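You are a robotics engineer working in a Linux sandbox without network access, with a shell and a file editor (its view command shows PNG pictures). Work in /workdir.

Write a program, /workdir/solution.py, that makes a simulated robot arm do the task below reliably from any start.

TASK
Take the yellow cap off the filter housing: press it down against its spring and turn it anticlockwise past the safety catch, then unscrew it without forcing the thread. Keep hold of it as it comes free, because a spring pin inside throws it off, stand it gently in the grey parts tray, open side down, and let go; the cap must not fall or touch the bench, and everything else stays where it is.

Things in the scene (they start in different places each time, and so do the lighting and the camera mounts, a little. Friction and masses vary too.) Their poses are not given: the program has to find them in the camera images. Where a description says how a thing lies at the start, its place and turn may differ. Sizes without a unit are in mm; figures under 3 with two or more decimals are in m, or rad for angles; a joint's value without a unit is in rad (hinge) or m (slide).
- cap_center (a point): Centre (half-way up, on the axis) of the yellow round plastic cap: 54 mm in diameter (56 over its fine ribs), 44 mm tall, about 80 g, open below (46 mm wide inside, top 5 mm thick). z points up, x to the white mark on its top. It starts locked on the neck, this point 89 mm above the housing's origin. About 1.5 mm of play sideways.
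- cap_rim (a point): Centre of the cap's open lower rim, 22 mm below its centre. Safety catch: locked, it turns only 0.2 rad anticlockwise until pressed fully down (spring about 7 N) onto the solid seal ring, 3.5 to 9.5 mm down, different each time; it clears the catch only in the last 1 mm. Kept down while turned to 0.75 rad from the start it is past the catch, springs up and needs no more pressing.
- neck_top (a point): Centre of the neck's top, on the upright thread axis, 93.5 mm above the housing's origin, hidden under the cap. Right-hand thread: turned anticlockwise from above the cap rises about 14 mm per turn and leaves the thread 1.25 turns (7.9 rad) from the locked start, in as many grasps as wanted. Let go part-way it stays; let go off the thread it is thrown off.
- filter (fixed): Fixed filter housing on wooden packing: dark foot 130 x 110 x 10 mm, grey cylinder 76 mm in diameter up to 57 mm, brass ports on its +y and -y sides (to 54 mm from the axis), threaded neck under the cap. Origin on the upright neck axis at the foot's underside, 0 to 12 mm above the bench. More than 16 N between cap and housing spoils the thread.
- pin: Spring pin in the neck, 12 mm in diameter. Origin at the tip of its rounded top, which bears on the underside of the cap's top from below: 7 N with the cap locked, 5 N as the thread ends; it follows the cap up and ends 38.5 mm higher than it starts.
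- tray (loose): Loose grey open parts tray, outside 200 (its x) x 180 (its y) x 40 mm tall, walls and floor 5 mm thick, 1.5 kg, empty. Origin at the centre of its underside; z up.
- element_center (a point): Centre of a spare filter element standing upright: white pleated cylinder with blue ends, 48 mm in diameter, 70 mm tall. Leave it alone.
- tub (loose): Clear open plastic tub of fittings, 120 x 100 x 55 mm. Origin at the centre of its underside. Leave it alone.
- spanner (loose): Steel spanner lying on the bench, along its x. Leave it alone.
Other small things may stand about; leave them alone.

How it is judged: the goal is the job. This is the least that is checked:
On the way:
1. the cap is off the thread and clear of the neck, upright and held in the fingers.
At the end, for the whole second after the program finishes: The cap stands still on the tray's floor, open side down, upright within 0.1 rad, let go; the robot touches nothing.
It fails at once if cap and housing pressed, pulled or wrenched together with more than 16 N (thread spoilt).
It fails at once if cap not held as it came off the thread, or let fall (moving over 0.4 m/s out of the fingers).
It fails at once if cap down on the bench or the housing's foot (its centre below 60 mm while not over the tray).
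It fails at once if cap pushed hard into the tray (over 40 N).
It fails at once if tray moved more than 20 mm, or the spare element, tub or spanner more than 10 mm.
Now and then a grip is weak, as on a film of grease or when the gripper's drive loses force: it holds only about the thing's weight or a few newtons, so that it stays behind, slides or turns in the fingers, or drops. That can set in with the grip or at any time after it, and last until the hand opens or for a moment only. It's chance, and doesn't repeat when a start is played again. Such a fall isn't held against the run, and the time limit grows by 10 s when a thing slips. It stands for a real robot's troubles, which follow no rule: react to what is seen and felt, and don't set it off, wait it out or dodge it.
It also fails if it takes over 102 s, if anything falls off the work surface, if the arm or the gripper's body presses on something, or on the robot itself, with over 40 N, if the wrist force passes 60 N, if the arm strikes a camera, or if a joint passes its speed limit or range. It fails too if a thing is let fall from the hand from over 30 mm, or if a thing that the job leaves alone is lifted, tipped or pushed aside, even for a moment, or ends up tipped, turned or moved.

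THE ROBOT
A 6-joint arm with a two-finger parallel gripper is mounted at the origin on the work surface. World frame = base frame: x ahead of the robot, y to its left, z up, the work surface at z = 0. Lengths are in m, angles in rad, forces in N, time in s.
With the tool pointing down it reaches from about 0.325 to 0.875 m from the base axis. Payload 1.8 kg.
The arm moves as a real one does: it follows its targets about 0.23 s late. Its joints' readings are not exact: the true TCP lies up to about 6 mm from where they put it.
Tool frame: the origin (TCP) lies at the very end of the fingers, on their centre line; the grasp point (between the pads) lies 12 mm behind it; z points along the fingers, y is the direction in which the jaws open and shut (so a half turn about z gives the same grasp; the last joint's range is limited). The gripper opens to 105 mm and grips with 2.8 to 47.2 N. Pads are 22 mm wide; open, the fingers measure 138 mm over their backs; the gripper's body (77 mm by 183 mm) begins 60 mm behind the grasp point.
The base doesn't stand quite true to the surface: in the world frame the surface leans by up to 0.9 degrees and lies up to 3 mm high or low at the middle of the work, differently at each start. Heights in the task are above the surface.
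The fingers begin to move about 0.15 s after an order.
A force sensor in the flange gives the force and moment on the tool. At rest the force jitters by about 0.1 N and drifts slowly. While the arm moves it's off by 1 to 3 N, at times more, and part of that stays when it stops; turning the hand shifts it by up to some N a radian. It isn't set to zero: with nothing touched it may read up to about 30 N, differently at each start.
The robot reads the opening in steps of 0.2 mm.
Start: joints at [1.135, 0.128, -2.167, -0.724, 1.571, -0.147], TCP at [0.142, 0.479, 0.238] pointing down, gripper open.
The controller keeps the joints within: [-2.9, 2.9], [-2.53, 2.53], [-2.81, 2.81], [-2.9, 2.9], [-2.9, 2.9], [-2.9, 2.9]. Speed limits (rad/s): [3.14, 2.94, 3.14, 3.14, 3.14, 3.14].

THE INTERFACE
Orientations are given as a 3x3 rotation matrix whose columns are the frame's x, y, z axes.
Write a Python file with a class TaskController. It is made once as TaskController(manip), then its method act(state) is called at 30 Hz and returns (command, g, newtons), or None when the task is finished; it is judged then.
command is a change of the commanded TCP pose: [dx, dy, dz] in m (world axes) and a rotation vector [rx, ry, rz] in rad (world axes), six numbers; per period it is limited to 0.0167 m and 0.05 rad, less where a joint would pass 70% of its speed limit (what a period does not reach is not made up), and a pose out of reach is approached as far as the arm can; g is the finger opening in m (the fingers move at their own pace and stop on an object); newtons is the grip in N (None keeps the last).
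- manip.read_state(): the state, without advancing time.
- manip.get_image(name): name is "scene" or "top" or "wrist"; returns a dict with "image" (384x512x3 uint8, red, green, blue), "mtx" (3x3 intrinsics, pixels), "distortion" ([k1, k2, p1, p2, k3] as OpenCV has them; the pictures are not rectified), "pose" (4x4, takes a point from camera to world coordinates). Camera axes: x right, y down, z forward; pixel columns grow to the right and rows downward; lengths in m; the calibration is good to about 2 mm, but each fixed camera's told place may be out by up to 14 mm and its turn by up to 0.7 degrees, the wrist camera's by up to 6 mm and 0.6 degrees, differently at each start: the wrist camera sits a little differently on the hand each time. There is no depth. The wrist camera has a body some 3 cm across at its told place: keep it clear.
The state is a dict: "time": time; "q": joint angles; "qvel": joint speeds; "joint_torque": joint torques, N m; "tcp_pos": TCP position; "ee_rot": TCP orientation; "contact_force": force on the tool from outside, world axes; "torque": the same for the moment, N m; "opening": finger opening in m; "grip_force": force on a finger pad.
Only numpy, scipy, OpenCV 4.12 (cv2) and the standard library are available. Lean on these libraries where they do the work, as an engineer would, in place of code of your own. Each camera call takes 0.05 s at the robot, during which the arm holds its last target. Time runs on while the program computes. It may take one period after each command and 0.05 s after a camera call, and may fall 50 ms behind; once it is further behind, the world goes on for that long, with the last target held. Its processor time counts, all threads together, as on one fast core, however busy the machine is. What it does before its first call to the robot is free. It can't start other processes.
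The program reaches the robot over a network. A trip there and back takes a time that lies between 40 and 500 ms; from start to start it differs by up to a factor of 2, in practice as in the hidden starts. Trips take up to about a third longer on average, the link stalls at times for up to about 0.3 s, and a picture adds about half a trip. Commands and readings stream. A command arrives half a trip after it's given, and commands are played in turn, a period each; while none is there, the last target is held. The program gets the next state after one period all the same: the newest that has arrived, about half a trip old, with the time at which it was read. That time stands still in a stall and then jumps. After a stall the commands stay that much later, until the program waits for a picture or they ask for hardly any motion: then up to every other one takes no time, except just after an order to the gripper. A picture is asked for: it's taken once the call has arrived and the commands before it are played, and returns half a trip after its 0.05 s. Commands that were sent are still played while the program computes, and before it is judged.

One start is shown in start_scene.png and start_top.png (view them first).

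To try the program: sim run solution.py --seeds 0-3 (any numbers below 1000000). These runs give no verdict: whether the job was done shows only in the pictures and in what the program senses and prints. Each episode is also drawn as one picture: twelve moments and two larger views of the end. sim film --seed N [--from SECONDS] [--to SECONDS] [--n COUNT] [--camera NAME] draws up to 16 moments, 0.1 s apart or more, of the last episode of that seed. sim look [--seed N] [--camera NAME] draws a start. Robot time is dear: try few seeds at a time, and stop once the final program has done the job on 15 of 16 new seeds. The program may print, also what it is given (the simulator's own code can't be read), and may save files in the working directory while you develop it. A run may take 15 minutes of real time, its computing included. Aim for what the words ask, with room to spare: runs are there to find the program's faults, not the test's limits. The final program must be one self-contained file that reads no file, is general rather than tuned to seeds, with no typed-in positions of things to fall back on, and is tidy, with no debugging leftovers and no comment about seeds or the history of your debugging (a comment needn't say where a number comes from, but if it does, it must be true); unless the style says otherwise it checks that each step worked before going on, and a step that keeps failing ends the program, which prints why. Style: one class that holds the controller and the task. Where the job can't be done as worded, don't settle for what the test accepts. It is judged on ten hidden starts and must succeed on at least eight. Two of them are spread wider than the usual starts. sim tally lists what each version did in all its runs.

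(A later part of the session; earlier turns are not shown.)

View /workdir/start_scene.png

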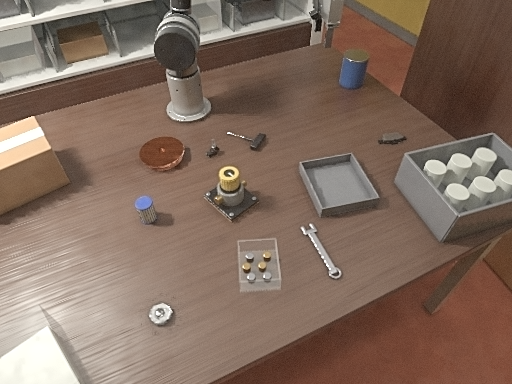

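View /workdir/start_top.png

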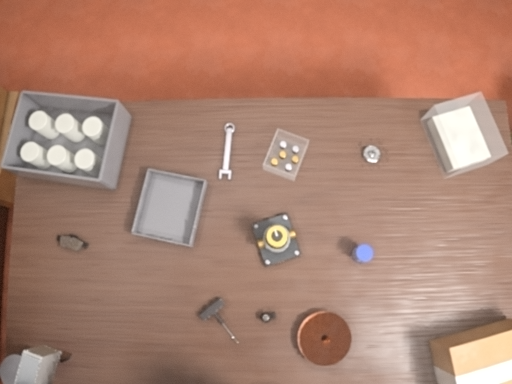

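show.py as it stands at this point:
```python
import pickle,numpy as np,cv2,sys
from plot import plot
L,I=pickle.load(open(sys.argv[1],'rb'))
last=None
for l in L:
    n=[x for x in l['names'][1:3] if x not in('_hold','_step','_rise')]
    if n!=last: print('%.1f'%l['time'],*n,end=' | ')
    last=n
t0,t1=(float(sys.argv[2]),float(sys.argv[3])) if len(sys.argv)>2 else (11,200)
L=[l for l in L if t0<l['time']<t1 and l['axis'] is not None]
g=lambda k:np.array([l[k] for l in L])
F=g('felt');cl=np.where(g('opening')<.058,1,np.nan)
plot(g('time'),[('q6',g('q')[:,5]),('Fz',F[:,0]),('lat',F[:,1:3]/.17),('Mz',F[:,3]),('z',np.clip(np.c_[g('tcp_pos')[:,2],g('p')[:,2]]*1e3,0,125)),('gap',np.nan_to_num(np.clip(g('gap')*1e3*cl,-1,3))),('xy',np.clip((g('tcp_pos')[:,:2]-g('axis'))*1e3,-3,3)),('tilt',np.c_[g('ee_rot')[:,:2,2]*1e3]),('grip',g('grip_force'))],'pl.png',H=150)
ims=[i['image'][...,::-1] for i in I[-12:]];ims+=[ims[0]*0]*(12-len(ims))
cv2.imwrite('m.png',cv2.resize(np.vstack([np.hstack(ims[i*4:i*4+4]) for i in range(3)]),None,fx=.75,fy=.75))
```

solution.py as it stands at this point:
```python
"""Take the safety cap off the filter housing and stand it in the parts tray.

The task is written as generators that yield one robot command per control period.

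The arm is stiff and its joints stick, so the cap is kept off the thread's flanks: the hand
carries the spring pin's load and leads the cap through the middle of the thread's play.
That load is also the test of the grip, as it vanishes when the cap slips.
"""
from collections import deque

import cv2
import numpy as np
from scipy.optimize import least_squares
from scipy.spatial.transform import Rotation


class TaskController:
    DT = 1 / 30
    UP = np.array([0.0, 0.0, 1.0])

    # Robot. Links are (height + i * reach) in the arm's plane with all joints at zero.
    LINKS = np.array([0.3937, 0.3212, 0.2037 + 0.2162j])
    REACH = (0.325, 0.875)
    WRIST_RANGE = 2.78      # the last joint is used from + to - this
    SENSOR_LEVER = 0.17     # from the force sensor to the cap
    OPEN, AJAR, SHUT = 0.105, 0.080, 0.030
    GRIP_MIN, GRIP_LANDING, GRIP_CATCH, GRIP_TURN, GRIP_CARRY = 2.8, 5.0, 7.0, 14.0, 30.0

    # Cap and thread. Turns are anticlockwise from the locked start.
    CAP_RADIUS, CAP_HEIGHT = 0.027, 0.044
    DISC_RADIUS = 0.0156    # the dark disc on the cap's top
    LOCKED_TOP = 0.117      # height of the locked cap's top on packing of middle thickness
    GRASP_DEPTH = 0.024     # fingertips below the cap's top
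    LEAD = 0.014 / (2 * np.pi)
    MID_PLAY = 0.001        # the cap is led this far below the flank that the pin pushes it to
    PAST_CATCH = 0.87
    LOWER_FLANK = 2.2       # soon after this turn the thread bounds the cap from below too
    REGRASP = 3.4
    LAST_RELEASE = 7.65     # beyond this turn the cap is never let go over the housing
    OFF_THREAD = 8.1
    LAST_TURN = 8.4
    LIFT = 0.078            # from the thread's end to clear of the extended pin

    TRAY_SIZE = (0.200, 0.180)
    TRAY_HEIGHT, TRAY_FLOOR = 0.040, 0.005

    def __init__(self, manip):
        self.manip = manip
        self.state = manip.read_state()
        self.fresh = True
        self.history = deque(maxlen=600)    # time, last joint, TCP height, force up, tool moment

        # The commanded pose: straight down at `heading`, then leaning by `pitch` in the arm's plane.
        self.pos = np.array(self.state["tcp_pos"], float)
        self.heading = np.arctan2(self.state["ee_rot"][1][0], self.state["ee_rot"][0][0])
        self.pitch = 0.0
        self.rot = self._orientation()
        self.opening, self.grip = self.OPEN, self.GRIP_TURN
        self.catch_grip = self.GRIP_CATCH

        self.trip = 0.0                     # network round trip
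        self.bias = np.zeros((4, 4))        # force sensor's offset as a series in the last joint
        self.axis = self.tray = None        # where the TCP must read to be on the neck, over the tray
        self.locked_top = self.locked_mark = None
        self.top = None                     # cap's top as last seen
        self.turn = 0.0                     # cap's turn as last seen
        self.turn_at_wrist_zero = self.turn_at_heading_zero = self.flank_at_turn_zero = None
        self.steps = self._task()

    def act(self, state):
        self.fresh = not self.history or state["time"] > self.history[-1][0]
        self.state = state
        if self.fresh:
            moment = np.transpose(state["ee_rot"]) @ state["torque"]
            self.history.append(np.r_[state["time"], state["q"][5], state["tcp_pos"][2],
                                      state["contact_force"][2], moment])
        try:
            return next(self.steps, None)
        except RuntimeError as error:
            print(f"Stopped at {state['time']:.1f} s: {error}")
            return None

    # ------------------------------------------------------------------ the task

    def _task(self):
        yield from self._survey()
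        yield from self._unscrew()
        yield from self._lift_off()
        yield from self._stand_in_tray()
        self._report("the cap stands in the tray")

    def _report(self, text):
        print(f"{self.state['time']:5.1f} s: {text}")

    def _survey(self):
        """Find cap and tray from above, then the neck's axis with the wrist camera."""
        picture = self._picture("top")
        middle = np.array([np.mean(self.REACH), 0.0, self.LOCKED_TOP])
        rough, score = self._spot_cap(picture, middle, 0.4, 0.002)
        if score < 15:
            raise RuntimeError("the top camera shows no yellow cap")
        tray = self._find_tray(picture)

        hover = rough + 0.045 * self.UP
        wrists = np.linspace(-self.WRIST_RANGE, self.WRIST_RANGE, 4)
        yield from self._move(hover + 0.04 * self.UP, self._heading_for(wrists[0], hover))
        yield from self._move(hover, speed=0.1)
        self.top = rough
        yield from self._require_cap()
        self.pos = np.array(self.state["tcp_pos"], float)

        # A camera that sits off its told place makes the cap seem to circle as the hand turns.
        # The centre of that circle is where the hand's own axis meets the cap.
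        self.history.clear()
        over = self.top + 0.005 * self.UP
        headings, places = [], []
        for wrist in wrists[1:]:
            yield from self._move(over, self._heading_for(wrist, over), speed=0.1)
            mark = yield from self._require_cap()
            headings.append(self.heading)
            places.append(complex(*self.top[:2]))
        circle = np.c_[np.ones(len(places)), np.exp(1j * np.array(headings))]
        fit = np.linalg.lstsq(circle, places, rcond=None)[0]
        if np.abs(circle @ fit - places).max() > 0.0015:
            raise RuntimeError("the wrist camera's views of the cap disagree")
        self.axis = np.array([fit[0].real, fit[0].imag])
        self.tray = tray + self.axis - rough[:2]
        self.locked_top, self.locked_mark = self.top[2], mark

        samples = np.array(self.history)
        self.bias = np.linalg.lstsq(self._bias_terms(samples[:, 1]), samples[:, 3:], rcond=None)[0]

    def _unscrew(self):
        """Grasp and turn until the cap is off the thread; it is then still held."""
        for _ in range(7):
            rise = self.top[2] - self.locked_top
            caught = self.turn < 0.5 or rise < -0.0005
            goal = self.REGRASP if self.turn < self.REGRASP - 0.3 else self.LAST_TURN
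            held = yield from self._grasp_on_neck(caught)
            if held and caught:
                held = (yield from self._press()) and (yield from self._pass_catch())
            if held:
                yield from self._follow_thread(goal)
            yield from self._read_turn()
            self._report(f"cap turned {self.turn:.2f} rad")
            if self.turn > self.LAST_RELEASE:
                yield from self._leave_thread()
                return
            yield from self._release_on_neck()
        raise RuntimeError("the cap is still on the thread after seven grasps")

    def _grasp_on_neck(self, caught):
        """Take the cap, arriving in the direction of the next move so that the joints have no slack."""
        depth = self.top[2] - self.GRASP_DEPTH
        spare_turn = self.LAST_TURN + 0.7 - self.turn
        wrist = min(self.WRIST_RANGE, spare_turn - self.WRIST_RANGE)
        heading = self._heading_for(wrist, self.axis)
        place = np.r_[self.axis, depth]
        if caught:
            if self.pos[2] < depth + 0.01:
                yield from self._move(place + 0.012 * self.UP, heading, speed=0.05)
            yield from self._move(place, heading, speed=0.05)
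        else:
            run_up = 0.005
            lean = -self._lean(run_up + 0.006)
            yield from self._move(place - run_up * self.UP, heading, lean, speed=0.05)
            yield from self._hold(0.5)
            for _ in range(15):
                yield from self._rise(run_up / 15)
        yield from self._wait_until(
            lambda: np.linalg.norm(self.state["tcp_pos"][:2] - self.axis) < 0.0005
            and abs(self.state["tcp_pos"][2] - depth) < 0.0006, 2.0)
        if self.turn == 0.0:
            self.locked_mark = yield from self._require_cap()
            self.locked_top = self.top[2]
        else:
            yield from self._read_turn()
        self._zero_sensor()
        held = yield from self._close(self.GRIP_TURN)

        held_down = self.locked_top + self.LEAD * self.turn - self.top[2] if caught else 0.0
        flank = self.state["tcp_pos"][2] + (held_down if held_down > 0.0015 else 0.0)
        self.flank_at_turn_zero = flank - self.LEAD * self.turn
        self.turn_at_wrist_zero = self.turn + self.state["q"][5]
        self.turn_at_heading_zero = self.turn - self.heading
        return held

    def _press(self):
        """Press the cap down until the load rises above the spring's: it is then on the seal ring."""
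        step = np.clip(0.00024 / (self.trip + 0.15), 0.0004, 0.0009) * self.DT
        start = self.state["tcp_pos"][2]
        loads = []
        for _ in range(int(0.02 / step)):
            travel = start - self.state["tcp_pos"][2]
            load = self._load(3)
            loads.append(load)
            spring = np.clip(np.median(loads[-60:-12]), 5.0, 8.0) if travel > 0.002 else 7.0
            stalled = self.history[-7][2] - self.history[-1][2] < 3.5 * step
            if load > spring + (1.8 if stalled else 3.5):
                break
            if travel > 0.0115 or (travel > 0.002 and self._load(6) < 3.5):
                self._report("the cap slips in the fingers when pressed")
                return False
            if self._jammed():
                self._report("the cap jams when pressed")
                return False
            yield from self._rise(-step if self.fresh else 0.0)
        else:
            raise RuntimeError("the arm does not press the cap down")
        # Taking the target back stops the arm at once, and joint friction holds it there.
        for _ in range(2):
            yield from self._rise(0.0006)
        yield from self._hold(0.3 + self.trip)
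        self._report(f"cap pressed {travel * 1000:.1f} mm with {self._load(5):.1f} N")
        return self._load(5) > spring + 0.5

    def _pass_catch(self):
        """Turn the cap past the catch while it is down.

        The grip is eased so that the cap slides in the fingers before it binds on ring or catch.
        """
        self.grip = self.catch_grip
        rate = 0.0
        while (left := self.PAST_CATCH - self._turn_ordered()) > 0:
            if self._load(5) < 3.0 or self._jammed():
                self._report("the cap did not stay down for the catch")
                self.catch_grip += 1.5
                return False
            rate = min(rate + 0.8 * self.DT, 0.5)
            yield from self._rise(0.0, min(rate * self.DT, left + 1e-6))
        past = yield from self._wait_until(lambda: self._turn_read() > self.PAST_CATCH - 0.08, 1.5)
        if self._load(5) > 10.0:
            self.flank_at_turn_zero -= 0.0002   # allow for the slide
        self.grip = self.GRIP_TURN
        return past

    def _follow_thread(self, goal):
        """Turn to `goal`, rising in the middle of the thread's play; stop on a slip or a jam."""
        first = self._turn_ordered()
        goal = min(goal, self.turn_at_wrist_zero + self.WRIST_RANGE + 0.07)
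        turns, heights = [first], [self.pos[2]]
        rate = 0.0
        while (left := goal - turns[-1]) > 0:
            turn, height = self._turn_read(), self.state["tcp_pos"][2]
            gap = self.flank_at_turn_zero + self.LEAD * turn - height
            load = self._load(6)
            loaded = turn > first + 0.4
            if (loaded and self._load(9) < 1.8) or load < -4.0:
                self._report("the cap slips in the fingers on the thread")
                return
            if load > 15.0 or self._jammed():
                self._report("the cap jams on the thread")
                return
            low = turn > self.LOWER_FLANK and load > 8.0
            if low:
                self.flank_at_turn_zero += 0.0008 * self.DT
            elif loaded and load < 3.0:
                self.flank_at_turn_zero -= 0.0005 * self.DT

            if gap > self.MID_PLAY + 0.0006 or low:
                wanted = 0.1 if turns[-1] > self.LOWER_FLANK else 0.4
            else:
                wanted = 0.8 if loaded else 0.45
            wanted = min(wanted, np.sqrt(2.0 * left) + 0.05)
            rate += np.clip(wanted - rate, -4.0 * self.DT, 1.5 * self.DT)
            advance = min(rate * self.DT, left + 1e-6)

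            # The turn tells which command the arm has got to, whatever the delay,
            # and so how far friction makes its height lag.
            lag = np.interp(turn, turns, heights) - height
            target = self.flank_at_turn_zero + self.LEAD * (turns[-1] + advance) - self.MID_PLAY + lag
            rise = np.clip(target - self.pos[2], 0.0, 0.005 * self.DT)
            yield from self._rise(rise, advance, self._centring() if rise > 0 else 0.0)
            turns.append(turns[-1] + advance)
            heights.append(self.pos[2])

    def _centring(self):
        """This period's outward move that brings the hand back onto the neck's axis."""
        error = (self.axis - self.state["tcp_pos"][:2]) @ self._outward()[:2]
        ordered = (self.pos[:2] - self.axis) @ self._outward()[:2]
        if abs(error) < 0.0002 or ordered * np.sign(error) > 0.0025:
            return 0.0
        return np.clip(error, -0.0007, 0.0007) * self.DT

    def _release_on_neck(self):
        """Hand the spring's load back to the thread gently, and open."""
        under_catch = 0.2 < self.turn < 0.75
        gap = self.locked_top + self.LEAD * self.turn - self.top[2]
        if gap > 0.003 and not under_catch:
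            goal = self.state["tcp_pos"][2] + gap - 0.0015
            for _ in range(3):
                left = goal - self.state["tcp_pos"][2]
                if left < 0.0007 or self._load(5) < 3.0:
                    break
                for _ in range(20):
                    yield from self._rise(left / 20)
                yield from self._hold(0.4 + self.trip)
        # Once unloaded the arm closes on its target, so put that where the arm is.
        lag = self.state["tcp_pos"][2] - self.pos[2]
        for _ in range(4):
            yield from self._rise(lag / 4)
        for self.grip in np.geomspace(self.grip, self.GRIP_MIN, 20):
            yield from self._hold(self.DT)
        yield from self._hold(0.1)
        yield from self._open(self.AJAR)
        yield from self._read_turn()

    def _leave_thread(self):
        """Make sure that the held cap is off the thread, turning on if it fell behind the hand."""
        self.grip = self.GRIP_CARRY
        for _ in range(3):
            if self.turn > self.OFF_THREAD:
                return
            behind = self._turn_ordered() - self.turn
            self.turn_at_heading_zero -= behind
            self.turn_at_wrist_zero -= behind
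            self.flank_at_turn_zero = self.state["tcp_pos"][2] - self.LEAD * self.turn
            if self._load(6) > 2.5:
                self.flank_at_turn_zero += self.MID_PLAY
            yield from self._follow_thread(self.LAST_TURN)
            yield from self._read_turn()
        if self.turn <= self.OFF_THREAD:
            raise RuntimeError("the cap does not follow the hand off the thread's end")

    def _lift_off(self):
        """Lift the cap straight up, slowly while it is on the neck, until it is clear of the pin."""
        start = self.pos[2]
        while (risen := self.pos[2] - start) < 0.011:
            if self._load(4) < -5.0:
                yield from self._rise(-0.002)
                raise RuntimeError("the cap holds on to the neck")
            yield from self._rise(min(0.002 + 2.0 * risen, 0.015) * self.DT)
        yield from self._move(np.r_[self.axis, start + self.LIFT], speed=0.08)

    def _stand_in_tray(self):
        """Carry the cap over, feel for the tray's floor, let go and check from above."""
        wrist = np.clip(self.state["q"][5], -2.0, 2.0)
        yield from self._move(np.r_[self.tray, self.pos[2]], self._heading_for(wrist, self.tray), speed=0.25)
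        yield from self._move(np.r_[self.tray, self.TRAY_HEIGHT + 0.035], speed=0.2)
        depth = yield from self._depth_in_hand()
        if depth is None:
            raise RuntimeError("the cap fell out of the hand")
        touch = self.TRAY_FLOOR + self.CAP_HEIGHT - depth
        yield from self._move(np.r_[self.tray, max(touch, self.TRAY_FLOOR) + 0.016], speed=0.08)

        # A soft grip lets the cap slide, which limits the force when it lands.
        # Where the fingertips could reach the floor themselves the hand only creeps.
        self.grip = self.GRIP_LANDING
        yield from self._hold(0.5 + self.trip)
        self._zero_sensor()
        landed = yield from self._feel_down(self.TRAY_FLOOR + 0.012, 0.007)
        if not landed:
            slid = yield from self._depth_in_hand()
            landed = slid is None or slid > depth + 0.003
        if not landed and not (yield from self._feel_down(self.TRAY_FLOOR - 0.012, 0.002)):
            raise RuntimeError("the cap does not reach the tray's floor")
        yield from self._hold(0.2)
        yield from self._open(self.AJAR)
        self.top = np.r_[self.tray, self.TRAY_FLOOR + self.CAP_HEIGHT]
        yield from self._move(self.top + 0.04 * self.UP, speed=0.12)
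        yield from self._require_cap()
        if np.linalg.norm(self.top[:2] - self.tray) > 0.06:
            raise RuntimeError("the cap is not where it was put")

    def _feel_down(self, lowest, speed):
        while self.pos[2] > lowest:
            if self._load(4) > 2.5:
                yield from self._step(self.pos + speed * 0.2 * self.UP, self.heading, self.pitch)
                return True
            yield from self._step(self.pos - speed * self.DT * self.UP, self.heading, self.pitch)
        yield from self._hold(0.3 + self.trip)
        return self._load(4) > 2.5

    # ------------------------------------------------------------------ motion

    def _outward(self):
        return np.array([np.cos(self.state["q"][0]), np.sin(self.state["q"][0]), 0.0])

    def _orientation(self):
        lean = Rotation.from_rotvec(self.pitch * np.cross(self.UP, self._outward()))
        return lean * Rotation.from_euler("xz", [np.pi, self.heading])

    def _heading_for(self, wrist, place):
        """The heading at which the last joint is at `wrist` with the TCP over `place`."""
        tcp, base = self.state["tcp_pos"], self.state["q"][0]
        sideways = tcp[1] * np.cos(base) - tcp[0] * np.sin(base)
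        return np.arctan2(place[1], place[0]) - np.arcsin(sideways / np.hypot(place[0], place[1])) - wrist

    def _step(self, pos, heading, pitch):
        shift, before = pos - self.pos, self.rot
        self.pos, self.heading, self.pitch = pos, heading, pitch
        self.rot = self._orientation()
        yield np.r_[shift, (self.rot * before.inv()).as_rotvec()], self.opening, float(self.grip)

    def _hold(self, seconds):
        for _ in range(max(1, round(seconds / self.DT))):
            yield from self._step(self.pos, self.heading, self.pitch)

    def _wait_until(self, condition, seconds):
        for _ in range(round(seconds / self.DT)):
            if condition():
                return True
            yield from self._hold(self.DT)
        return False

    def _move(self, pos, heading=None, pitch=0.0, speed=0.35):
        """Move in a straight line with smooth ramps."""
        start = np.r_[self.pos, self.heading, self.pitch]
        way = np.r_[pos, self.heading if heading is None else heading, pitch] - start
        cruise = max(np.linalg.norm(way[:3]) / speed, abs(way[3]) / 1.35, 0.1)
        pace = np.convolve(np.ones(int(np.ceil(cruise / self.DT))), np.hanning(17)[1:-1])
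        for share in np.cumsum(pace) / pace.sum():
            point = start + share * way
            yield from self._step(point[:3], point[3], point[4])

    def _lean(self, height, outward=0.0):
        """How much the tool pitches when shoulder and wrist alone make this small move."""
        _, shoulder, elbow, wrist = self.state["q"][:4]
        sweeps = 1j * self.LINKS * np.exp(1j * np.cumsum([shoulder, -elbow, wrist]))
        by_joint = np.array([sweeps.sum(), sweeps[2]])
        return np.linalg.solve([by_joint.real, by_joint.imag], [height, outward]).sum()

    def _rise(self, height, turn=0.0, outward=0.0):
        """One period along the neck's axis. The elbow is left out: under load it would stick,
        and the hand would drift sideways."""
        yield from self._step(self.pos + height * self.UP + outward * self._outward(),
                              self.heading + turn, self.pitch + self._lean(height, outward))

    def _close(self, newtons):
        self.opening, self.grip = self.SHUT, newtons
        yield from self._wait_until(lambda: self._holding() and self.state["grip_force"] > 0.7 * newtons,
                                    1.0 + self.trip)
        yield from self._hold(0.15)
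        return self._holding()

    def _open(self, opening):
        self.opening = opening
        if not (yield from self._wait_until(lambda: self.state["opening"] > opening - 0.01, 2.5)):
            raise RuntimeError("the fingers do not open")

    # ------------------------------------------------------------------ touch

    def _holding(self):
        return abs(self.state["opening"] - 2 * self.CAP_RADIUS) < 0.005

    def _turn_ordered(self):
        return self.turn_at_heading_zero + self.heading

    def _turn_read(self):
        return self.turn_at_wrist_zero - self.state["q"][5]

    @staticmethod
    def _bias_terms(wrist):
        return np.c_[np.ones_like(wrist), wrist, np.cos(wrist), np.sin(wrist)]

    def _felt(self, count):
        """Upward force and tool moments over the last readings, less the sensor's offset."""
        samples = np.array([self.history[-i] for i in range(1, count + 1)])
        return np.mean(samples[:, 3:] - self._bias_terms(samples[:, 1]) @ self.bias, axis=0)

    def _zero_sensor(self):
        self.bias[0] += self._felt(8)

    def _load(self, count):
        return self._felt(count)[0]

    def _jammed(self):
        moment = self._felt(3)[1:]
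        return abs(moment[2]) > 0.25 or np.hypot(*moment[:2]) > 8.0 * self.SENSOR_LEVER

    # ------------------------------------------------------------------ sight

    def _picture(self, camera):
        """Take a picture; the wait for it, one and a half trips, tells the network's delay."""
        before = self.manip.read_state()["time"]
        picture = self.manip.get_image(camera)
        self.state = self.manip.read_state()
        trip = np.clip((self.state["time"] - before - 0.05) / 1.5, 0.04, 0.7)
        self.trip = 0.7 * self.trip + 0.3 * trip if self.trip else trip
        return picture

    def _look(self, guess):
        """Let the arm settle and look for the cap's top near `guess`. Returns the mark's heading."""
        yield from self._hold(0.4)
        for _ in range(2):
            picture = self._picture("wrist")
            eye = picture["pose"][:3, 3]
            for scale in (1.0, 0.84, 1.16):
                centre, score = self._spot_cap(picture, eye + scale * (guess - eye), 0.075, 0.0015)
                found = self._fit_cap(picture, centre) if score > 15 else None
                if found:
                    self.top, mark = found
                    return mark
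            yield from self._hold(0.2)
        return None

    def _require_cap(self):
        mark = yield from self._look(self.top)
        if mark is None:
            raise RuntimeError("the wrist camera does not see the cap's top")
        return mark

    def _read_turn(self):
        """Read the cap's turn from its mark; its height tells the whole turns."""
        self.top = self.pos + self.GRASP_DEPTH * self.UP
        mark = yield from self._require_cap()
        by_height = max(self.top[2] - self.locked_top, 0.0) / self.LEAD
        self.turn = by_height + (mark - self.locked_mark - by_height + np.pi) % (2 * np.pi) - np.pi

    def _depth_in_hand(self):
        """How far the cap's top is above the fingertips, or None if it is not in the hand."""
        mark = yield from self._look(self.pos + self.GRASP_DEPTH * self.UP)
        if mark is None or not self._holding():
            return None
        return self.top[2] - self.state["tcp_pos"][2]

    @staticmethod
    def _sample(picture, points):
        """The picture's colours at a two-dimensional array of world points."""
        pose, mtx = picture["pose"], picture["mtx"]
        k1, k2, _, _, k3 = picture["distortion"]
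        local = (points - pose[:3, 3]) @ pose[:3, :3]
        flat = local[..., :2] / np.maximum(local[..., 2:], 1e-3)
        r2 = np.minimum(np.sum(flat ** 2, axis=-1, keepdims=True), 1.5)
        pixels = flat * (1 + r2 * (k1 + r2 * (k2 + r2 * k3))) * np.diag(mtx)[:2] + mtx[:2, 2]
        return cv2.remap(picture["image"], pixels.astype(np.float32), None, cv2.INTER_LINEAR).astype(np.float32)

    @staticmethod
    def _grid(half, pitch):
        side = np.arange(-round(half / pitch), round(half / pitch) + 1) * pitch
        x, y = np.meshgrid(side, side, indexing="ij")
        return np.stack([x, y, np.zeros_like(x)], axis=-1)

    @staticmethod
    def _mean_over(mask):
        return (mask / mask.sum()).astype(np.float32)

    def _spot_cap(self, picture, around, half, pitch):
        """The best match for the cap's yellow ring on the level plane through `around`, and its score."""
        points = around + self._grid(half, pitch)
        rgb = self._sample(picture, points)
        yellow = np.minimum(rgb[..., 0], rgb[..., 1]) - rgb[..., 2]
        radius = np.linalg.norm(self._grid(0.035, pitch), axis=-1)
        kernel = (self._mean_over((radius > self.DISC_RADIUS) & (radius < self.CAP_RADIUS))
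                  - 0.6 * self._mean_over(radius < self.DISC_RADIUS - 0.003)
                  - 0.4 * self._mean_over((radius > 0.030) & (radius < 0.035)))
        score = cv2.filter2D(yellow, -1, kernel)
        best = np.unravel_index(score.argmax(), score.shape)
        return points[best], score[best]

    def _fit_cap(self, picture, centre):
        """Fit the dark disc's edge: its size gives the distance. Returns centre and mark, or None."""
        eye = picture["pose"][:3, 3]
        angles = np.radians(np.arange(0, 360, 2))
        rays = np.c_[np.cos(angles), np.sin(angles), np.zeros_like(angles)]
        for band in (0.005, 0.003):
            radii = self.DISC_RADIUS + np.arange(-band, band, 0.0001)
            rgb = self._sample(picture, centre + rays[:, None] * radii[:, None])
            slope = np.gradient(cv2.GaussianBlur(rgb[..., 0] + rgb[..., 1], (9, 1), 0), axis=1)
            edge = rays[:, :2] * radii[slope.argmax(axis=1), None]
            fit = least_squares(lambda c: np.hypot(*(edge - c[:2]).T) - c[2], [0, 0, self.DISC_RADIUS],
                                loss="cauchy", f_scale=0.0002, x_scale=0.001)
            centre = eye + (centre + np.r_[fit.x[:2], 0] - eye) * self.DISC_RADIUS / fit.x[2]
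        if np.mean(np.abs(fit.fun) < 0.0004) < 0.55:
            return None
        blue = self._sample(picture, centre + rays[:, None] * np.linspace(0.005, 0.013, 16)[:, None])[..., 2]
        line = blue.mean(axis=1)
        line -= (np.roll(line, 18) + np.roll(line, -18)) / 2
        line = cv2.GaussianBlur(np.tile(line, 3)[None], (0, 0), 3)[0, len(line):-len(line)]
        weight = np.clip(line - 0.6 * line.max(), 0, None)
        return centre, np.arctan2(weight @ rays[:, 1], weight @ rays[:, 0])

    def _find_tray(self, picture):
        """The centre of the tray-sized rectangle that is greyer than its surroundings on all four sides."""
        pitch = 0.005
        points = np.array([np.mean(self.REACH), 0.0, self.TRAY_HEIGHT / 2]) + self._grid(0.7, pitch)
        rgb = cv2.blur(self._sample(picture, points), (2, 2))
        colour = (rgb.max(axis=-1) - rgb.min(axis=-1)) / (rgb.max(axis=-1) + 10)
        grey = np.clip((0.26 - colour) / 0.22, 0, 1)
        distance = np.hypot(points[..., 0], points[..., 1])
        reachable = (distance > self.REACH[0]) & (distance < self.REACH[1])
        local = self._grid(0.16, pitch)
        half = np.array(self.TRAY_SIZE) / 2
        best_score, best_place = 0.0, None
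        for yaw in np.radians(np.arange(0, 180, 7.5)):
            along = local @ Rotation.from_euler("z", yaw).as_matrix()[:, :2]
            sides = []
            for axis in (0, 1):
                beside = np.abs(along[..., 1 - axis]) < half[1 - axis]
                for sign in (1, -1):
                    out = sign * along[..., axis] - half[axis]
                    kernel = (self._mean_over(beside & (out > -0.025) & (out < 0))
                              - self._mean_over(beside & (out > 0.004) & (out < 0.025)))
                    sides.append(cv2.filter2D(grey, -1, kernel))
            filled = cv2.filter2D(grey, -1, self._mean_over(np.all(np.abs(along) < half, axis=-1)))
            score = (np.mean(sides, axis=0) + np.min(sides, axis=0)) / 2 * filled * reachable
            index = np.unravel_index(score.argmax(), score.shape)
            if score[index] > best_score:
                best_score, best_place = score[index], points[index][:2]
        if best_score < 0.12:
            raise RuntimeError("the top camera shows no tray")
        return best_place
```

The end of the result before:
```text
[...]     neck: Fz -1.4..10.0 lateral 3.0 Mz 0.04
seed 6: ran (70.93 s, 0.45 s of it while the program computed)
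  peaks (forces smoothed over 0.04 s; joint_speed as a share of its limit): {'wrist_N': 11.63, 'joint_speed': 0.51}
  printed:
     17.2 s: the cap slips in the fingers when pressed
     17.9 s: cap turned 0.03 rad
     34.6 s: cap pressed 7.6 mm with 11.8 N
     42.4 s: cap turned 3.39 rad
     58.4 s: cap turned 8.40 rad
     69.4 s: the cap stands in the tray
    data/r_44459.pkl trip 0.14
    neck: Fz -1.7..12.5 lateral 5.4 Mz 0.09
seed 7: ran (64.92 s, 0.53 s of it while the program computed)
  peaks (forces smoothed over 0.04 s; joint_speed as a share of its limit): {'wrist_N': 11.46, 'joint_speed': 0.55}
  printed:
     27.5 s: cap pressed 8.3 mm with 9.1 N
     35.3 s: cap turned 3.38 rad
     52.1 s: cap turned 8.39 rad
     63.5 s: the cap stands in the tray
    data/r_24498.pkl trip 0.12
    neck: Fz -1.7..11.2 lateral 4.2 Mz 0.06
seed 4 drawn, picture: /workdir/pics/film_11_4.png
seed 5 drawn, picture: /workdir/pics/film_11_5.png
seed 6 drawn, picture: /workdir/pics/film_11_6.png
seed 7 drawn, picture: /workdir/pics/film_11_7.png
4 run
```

```bash
cd /workdir; python3 show.py data/r_24498.pkl; cp pl.png pl2.png;  python3 show.py data/r_44459.pkl
```

View /workdir/pl.png

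View /workdir/pl2.png

```text
0.0 _survey _move | 3.6 _survey _require_cap | 4.0 _survey _move | 6.1 _survey _require_cap | 6.5 _survey _move | 8.6 _survey _require_cap | 9.0 _survey _move | 11.1 _survey _require_cap | 11.4 _unscrew _grasp_on_neck | 15.4 _unscrew _press | 27.5 _unscrew _pass_catch | 29.8 _unscrew _follow_thread | 34.7 _unscrew _read_turn | 35.1 _unscrew _release_on_neck | 37.0 _unscrew _grasp_on_neck | 44.1 _unscrew _follow_thread | 51.4 _unscrew _read_turn | 51.8 _lift_off | 53.4 _lift_off _move | 54.7 _stand_in_tray _move | 57.5 _stand_in_tray _depth_in_hand | 57.9 _stand_in_tray _move | 59.1 _stand_in_tray | 59.7 _stand_in_tray _feel_down | 61.3 _stand_in_tray | 61.5 _stand_in_tray _open | 61.9 _stand_in_tray _move | 62.9 _stand_in_tray _require_cap | 63.3 | 0.0 _survey _move | 3.7 _survey _require_cap | 4.1 _survey _move | 6.2 _survey _require_cap | 6.6 _survey _move | 8.7 _survey _require_cap | 9.1 _survey _move | 11.2 _survey _require_cap | 11.6 _unscrew _grasp_on_neck | 14.7 _unscrew _press | 17.2 _unscrew _read_turn | 17.6 _unscrew _release_on_neck | 19.6 _unscrew _grasp_on_neck | 23.7 _unscrew _press | 34.6 _unscrew _pass_catch | 36.8 _unscrew _follow_thread | 41.8 _unscrew _read_turn | 42.2 _unscrew _release_on_neck | 44.2 _unscrew _grasp_on_neck | 50.5 _unscrew _follow_thread | 57.8 _unscrew _read_turn | 58.2 _lift_off | 59.8 _lift_off _move | 61.1 _stand_in_tray _move | 63.6 _stand_in_tray _depth_in_hand | 64.0 _stand_in_tray _move | 65.1 _stand_in_tray | 65.8 _stand_in_tray _feel_down | 67.2 _stand_in_tray | 67.4 _stand_in_tray _open | 67.8 _stand_in_tray _move | 68.8 _stand_in_tray _require_cap | 69.2 |
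```

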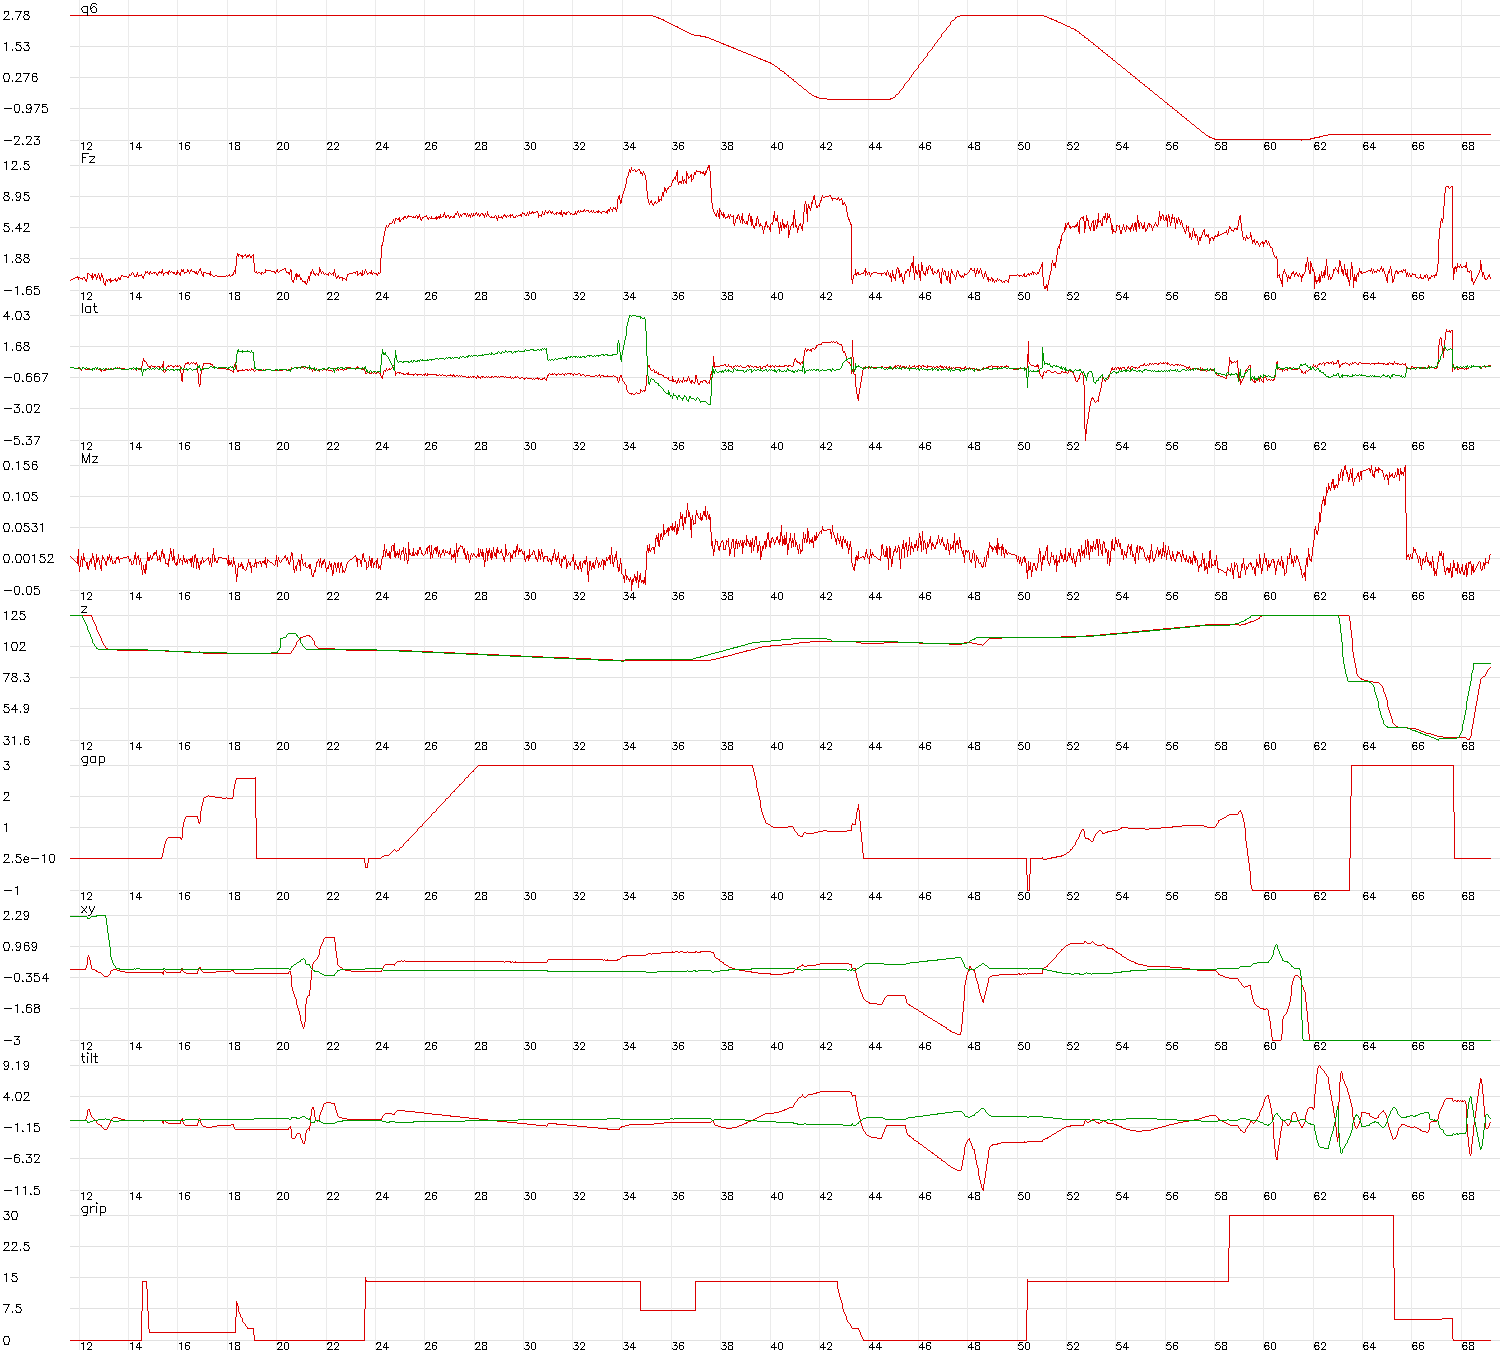

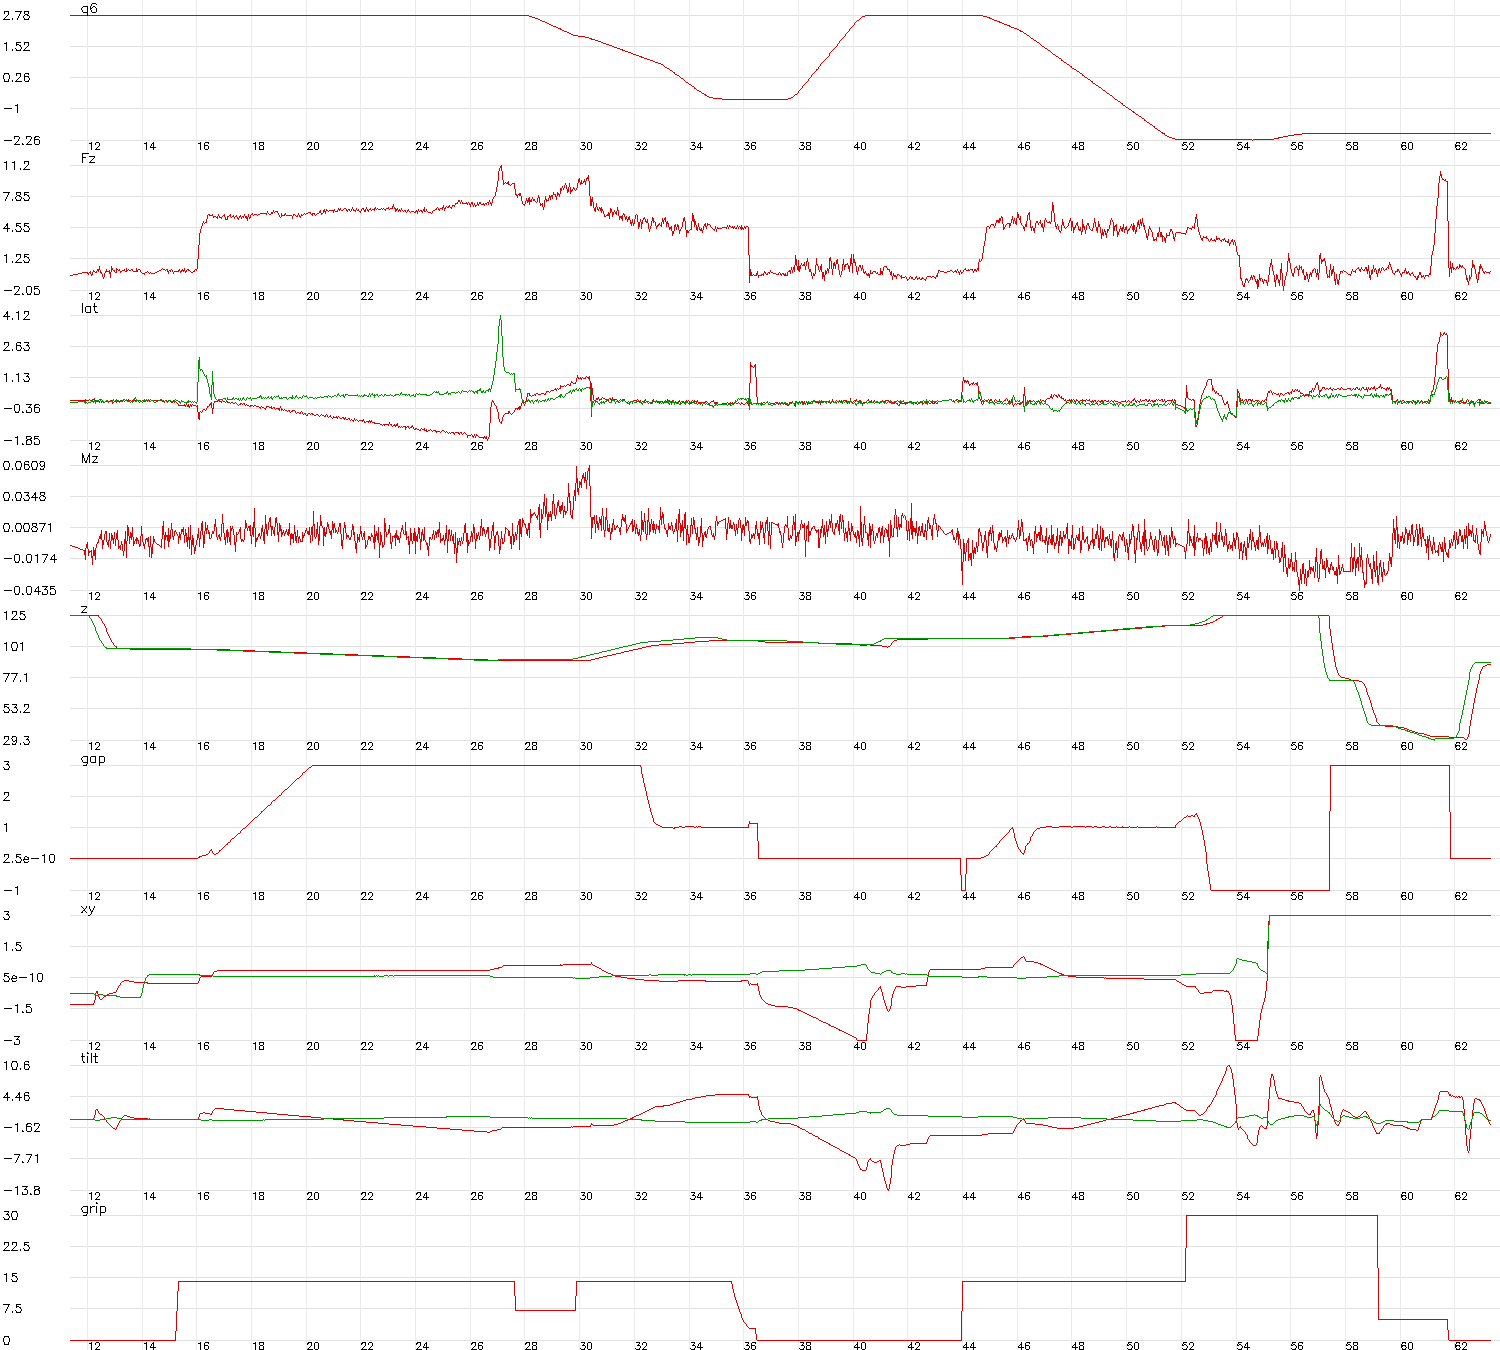

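```bash
cd /workdir; python3 - <<'E'
s=open('solution.py').read()
def rep(a,b):
    global s
    assert s.count(a)==1,a
    s=s.replace(a,b)
def between(a,b,new):
    global s
    i=s.index(a);j=s.index(b,i); s=s[:i]+new+s[j:]
rep("MID_PLAY = 0.001 ","MID_PLAY = 0.0009")
rep("        self.axis = self.tray = None        # where the TCP must read to be on the neck, over the tray\n",
"""        self.axis = self.tray = None        # where the TCP must read to be on the neck, over the tray
        self.tray_yaw = None
        self.camera_error = 0j              # the wrist camera's error, x + iy at heading zero
""")
between("        yield from self._stand_in_tray()\n","    def _report",'''        for _ in range(3):
            if not (yield from self._stand_in_tray()):
                self._report("the cap fell out of the hand")
                yield from self._find_fallen_cap()
            if self._cap_in_tray():
                self._report("the cap stands in the tray")
                return
            yield from self._pick_up()
        raise RuntimeError("the cap keeps falling out of the hand")

''')
rep("        tray = self._find_tray(picture)\n","        tray, self.tray_yaw = self._find_tray(picture)\n")
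rep("        self.tray = tray + self.axis","        self.camera_error = fit[1]\n        self.tray = tray + self.axis")
rep("        self.locked_top, self.locked_mark = self.top[2], mark\n","        self.locked_top = self.top[2]\n")
rep("            mark = yield from self._require_cap()\n            headings","            yield from self._require_cap()\n            headings")
rep("        if self.turn == 0.0:\n","        if self.locked_mark is None:\n")
between("    def _press(self)","    def _pass_catch",'''    def _press(self):
        """Press the cap down until the load rises above the spring's: it is then on the seal ring."""
        step = np.clip(0.00024 / (self.trip + 0.15), 0.0004, 0.0009) * self.DT
        start = self.state["tcp_pos"][2]
        loads = []
        for _ in range(int(0.02 / step)):
            travel = start - self.state["tcp_pos"][2]
            if self._grip_weak() or travel > 0.0115 or (travel > 0.002 and self._load(6) < 3.5):
                self._report("the cap slips in the fingers when pressed")
                return False
            if self._jammed():
                self._report("the cap jams when pressed")
                return False
            loads.append(self._load(3))
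            spring = np.clip(np.median(loads[-60:-12]), 5.0, 8.0) if travel > 0.002 and len(loads) > 30 else 7.0
            stalled = self.history[-7][2] - self.history[-1][2] < 3.5 * step
            if loads[-1] > spring + (1.8 if stalled else 3.5):
                # Taking the target back stops the arm at once, and joint friction holds it there.
                yield from self._rise(0.0012)
                yield from self._hold(0.35 + self.trip)
                if self._load(5) > spring + 0.7:
                    self._report(f"cap pressed {travel * 1000:.1f} mm with {self._load(5):.1f} N")
                    return True
                yield from self._rise(-0.001)
            yield from self._rise(-step if self.fresh else 0.0)
        raise RuntimeError("the arm does not press the cap down")

''')
rep('''            if self._load(5) < 3.0 or self._jammed():
                self._report("the cap did not stay down for the catch")
                self.catch_grip += 1.5
                return False
''','''            if self._grip_weak() or self._jammed():
                self._report("the cap does not turn at the catch")
                return False
            if self._load(5) < 3.0:
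                self._report("the cap does not stay down for the catch")
                self.catch_grip += 1.0
                return False
''')
between("        past = yield from self._wait_until","    def _follow_thread",'''        yield from self._read_turn()
        if self.turn < self.PAST_CATCH - 0.15 or self._load(5) < 3.0:
            self._report("the cap has not passed the catch")
            return False
        if self._load(5) > 10.0:
            self.flank_at_turn_zero -= 0.0002   # allow for the slide
        self.grip = self.GRIP_TURN
        return True

''')
rep("        turns, heights = [first], [self.pos[2]]\n        rate = 0.0\n","        turns, heights = [first], [self.pos[2]]\n        rate, lag = 0.0, self.pos[2] - self.state[\"tcp_pos\"][2]\n")
rep("            if (loaded and self._load(9) < 1.8) or load < -4.0:\n","            slipping = self._grip_weak() or (loaded and self._load(9) < 1.8)\n            if (slipping and first < self.LAST_RELEASE - 0.1) or load < -4.0:\n")
rep("load > 8.0\n","load > 7.5\n")
rep("            elif loaded and load < 3.0:","            elif loaded and load < 3.0 and not slipping:")
rep("            lag = np.interp(turn, turns, heights) - height\n","            lag += (np.interp(turn, turns, heights) - height - lag) * (1.0 if gap > 0.0018 else 0.07)\n")
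rep("< 0.011:","< 0.013:")
between("    def _stand_in_tray","    # ------------------------------------------------------------------ motion",'''    def _stand_in_tray(self):
        """Carry the cap over, feel for the tray's floor, let go and look. False if it was lost."""
        heading = self._heading_for(np.clip(self.state["q"][5], -2.0, 2.0), self.tray)
        for height in (self.pos[2], self.TRAY_HEIGHT + 0.035):
            if not self._holding():
                return False
            yield from self._move(np.r_[self.tray, height], heading, speed=0.2)
        depth = yield from self._depth_in_hand()
        if depth is None:
            return False
        touch = self.TRAY_FLOOR + max(self.CAP_HEIGHT - depth, 0.0)
        self._zero_sensor()
        self.grip = self.GRIP_CARRY
        landed = yield from self._feel_down(touch + 0.018, 0.025, 5.0)

        # A soft grip lets the cap slide, which limits the force when it lands.
        # Where the fingertips could reach the floor themselves the hand only creeps.
        if not landed:
            self.grip = self.GRIP_LANDING
            yield from self._hold(0.3)
            self._zero_sensor()
            landed = yield from self._feel_down(self.TRAY_FLOOR + 0.012, 0.007)
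        if not landed:
            slid = yield from self._depth_in_hand()
            landed = slid is None or slid > depth + 0.003
        if not landed and not (yield from self._feel_down(self.TRAY_FLOOR - 0.012, 0.002)):
            raise RuntimeError("the cap does not reach the tray's floor")
        yield from self._hold(0.2)
        yield from self._open(self.AJAR)
        standing = np.r_[self.tray, self.TRAY_FLOOR + self.CAP_HEIGHT]
        yield from self._move(standing + 0.04 * self.UP, speed=0.12)
        return (yield from self._look(standing)) is not None

    def _feel_down(self, lowest, speed, newtons=2.5):
        """Go down until something pushes back or the cap leaves the fingers; False at `lowest`."""
        held = self._holding()
        while self.pos[2] > lowest:
            if self._load(4) > newtons or (held and not self._holding()):
                yield from self._step(self.pos + speed * 0.2 * self.UP, self.heading, self.pitch)
                return True
            yield from self._step(self.pos - speed * self.DT * self.UP, self.heading, self.pitch)
        yield from self._hold(0.3 + self.trip)
        return self._load(4) > newtons

    def _outside_tray(self, places):
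        """How far places (x + iy) lie outside the tray's outline; negative inside."""
        local = (places - complex(*self.tray)) * np.exp(-1j * self.tray_yaw)
        return np.maximum(np.abs(local.real) - self.TRAY_SIZE[0] / 2, np.abs(local.imag) - self.TRAY_SIZE[1] / 2)

    def _cap_in_tray(self):
        on_floor = abs(self.top[2] - self.TRAY_FLOOR - self.CAP_HEIGHT) < 0.02
        return on_floor and self._outside_tray(complex(*self.top[:2])) < 0

    def _find_fallen_cap(self):
        """Search the way from housing to tray with the wrist camera, and hover over the cap."""
        self.opening = self.AJAR
        travel_height = self.locked_top + 0.09
        yield from self._move(np.r_[self.pos[:2], max(self.pos[2], travel_height)], speed=0.25)
        middle = (self.axis + self.tray) / 2
        for wrist in (0.0, -1.5):
            yield from self._move(np.r_[middle, 0.33], self._heading_for(wrist, middle))
            yield from self._hold(0.3)
            picture = self._picture("wrist")
            on_bench = self._spot_cap(picture, np.r_[middle, self.CAP_HEIGHT], 0.36, 0.003)
            on_pin = self._spot_cap(picture, np.r_[self.axis, self.locked_top + 0.038], 0.03, 0.003)
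            rough, score = max(on_bench, on_pin, key=lambda spot: spot[1])
            if score > 15:
                break
        else:
            raise RuntimeError("no cap with its top up is in sight")
        if not self.REACH[0] < np.linalg.norm(rough[:2]) < self.REACH[1] - 0.03:
            raise RuntimeError("the fallen cap is out of reach")
        heading, _ = self._roomiest_heading(rough)
        yield from self._move(np.r_[rough[:2], travel_height], heading)
        yield from self._move(np.r_[rough[:2], rough[2] + 0.06], speed=0.25)
        if (yield from self._look(rough)) is None:
            raise RuntimeError("the fallen cap does not stand upright")

    def _roomiest_heading(self, top):
        """The heading that keeps the hand furthest from tray and housing, and the room it leaves."""
        headings = self._heading_for(np.linspace(-1.6, 1.6, 33), top)
        turned = np.exp(1j * headings)[:, None]
        place, axis = complex(*top[:2]), complex(*self.axis)
        fingers = place + turned * [x + 1j * y for x in (-0.011, 0.011) for y in (-0.056, -0.04, 0.04, 0.056)]
        body = place + turned * [x + 1j * y for x in (-0.039, 0.039) for y in np.linspace(-0.092, 0.092, 9)]
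        room = np.min(np.c_[np.abs(self._outside_tray(fingers)), np.abs(fingers - axis) - 0.06,
                            np.abs(body - axis) - 0.025], axis=1)
        return headings[room.argmax()], room.max()

    def _pick_up(self):
        """Take the upright cap that the hand hovers over, and raise it to carrying height."""
        error = self.camera_error * np.exp(1j * self.heading)
        top = self.top - [error.real, error.imag, 0.0]
        heading, room = self._roomiest_heading(top)
        on_pin = top[2] > self.locked_top
        if room < 0.003 and not on_pin:
            raise RuntimeError("the fingers have no room beside the fallen cap")
        yield from self._move(top + 0.012 * self.UP, heading, speed=0.12)
        yield from self._hold(0.6)
        self._zero_sensor()
        if (yield from self._feel_down(top[2] - self.GRASP_DEPTH + 0.004, 0.012, 4.0)):
            raise RuntimeError("the fingers meet something beside the fallen cap")
        for _ in range(3):
            if (yield from self._close(self.GRIP_CARRY)) and not self._grip_weak():
                yield from self._move(np.r_[top[:2], self.locked_top + self.LIFT], speed=0.15)
                return
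            yield from self._open(self.AJAR)
        raise RuntimeError("the fingers get no hold of the fallen cap")

''')
rep("        self.grip = self.GRIP_CARRY\n        landed","        landed")
rep('''    def _turn_ordered(self):''','''    def _grip_weak(self):
        return self.state["grip_force"] < 0.6 * self.GRIP_CATCH

    def _turn_ordered(self):''')
rep("abs(moment[2]) > 0.25","abs(moment[2]) > 0.2")
rep('"""The centre of the tray-sized rectangle','"""Centre and yaw of the tray-sized rectangle')
rep("best_score, best_place = 0.0, None","best_score, best_pose = 0.0, None")
rep("best_score, best_place = score[index], points[index][:2]","best_score, best_pose = score[index], (points[index][:2], yaw)")
rep("return best_place","return best_pose")
open('solution.py','w').write(s)
E
cat > droptail.py <<'E'

_B2=TaskController
class TaskController(_B2):
    """fault injection: lets the cap go part-way to the tray, once"""
    done=False; n=0
    def act(s,st):
        r=super().act(st)
        if r and not s.done and s.log[-1]['names'][1:2]==['_stand_in_tray']:
            d=np.linalg.norm(s.pos[:2]-s.axis)
            if d>0.11:
                s.n+=1; s.done=s.n>6
                return r[0],0.06,r[2]
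        return r
E
cat solution.py logtail.py droptail.py > dev_drop.py; sim run dev_drop.py --seeds 8-9
```

```text
seed 8: ran (63.11 s, 0.39 s of it while the program computed)
  peaks (forces smoothed over 0.04 s; joint_speed as a share of its limit): {'wrist_N': 11.34, 'joint_speed': 0.54}
  printed:
     14.4 s: the cap slips in the fingers when pressed
     15.1 s: cap turned -0.00 rad
     26.1 s: cap pressed 4.2 mm with 8.5 N
     34.0 s: cap turned 3.40 rad
     50.2 s: cap turned 8.40 rad
     55.5 s: the cap fell out of the hand
    Stopped at 61.7 s: the fallen cap does not stand upright
    data/r_2247.pkl trip 0.12
    neck: Fz -2.0..10.9 lateral 3.8 Mz 0.08
seed 9: ran (60.47 s, 0.34 s of it while the program computed)
  peaks (forces smoothed over 0.04 s; joint_speed as a share of its limit): {'wrist_N': 12.57, 'joint_speed': 0.49}
  printed:
     21.2 s: cap pressed 3.8 mm with 11.0 N
     29.1 s: cap turned 3.37 rad
     45.2 s: cap turned 8.41 rad
     50.1 s: the cap fell out of the hand
    Stopped at 59.0 s: the fallen cap does not stand upright
    data/r_44985.pkl trip 0.14
    neck: Fz -1.7..12.6 lateral 4.3 Mz 0.09
seed 8 drawn, picture: /workdir/pics/film_13_8.png
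seed 9 drawn, picture: /workdir/pics/film_13_9.png
2 run
```

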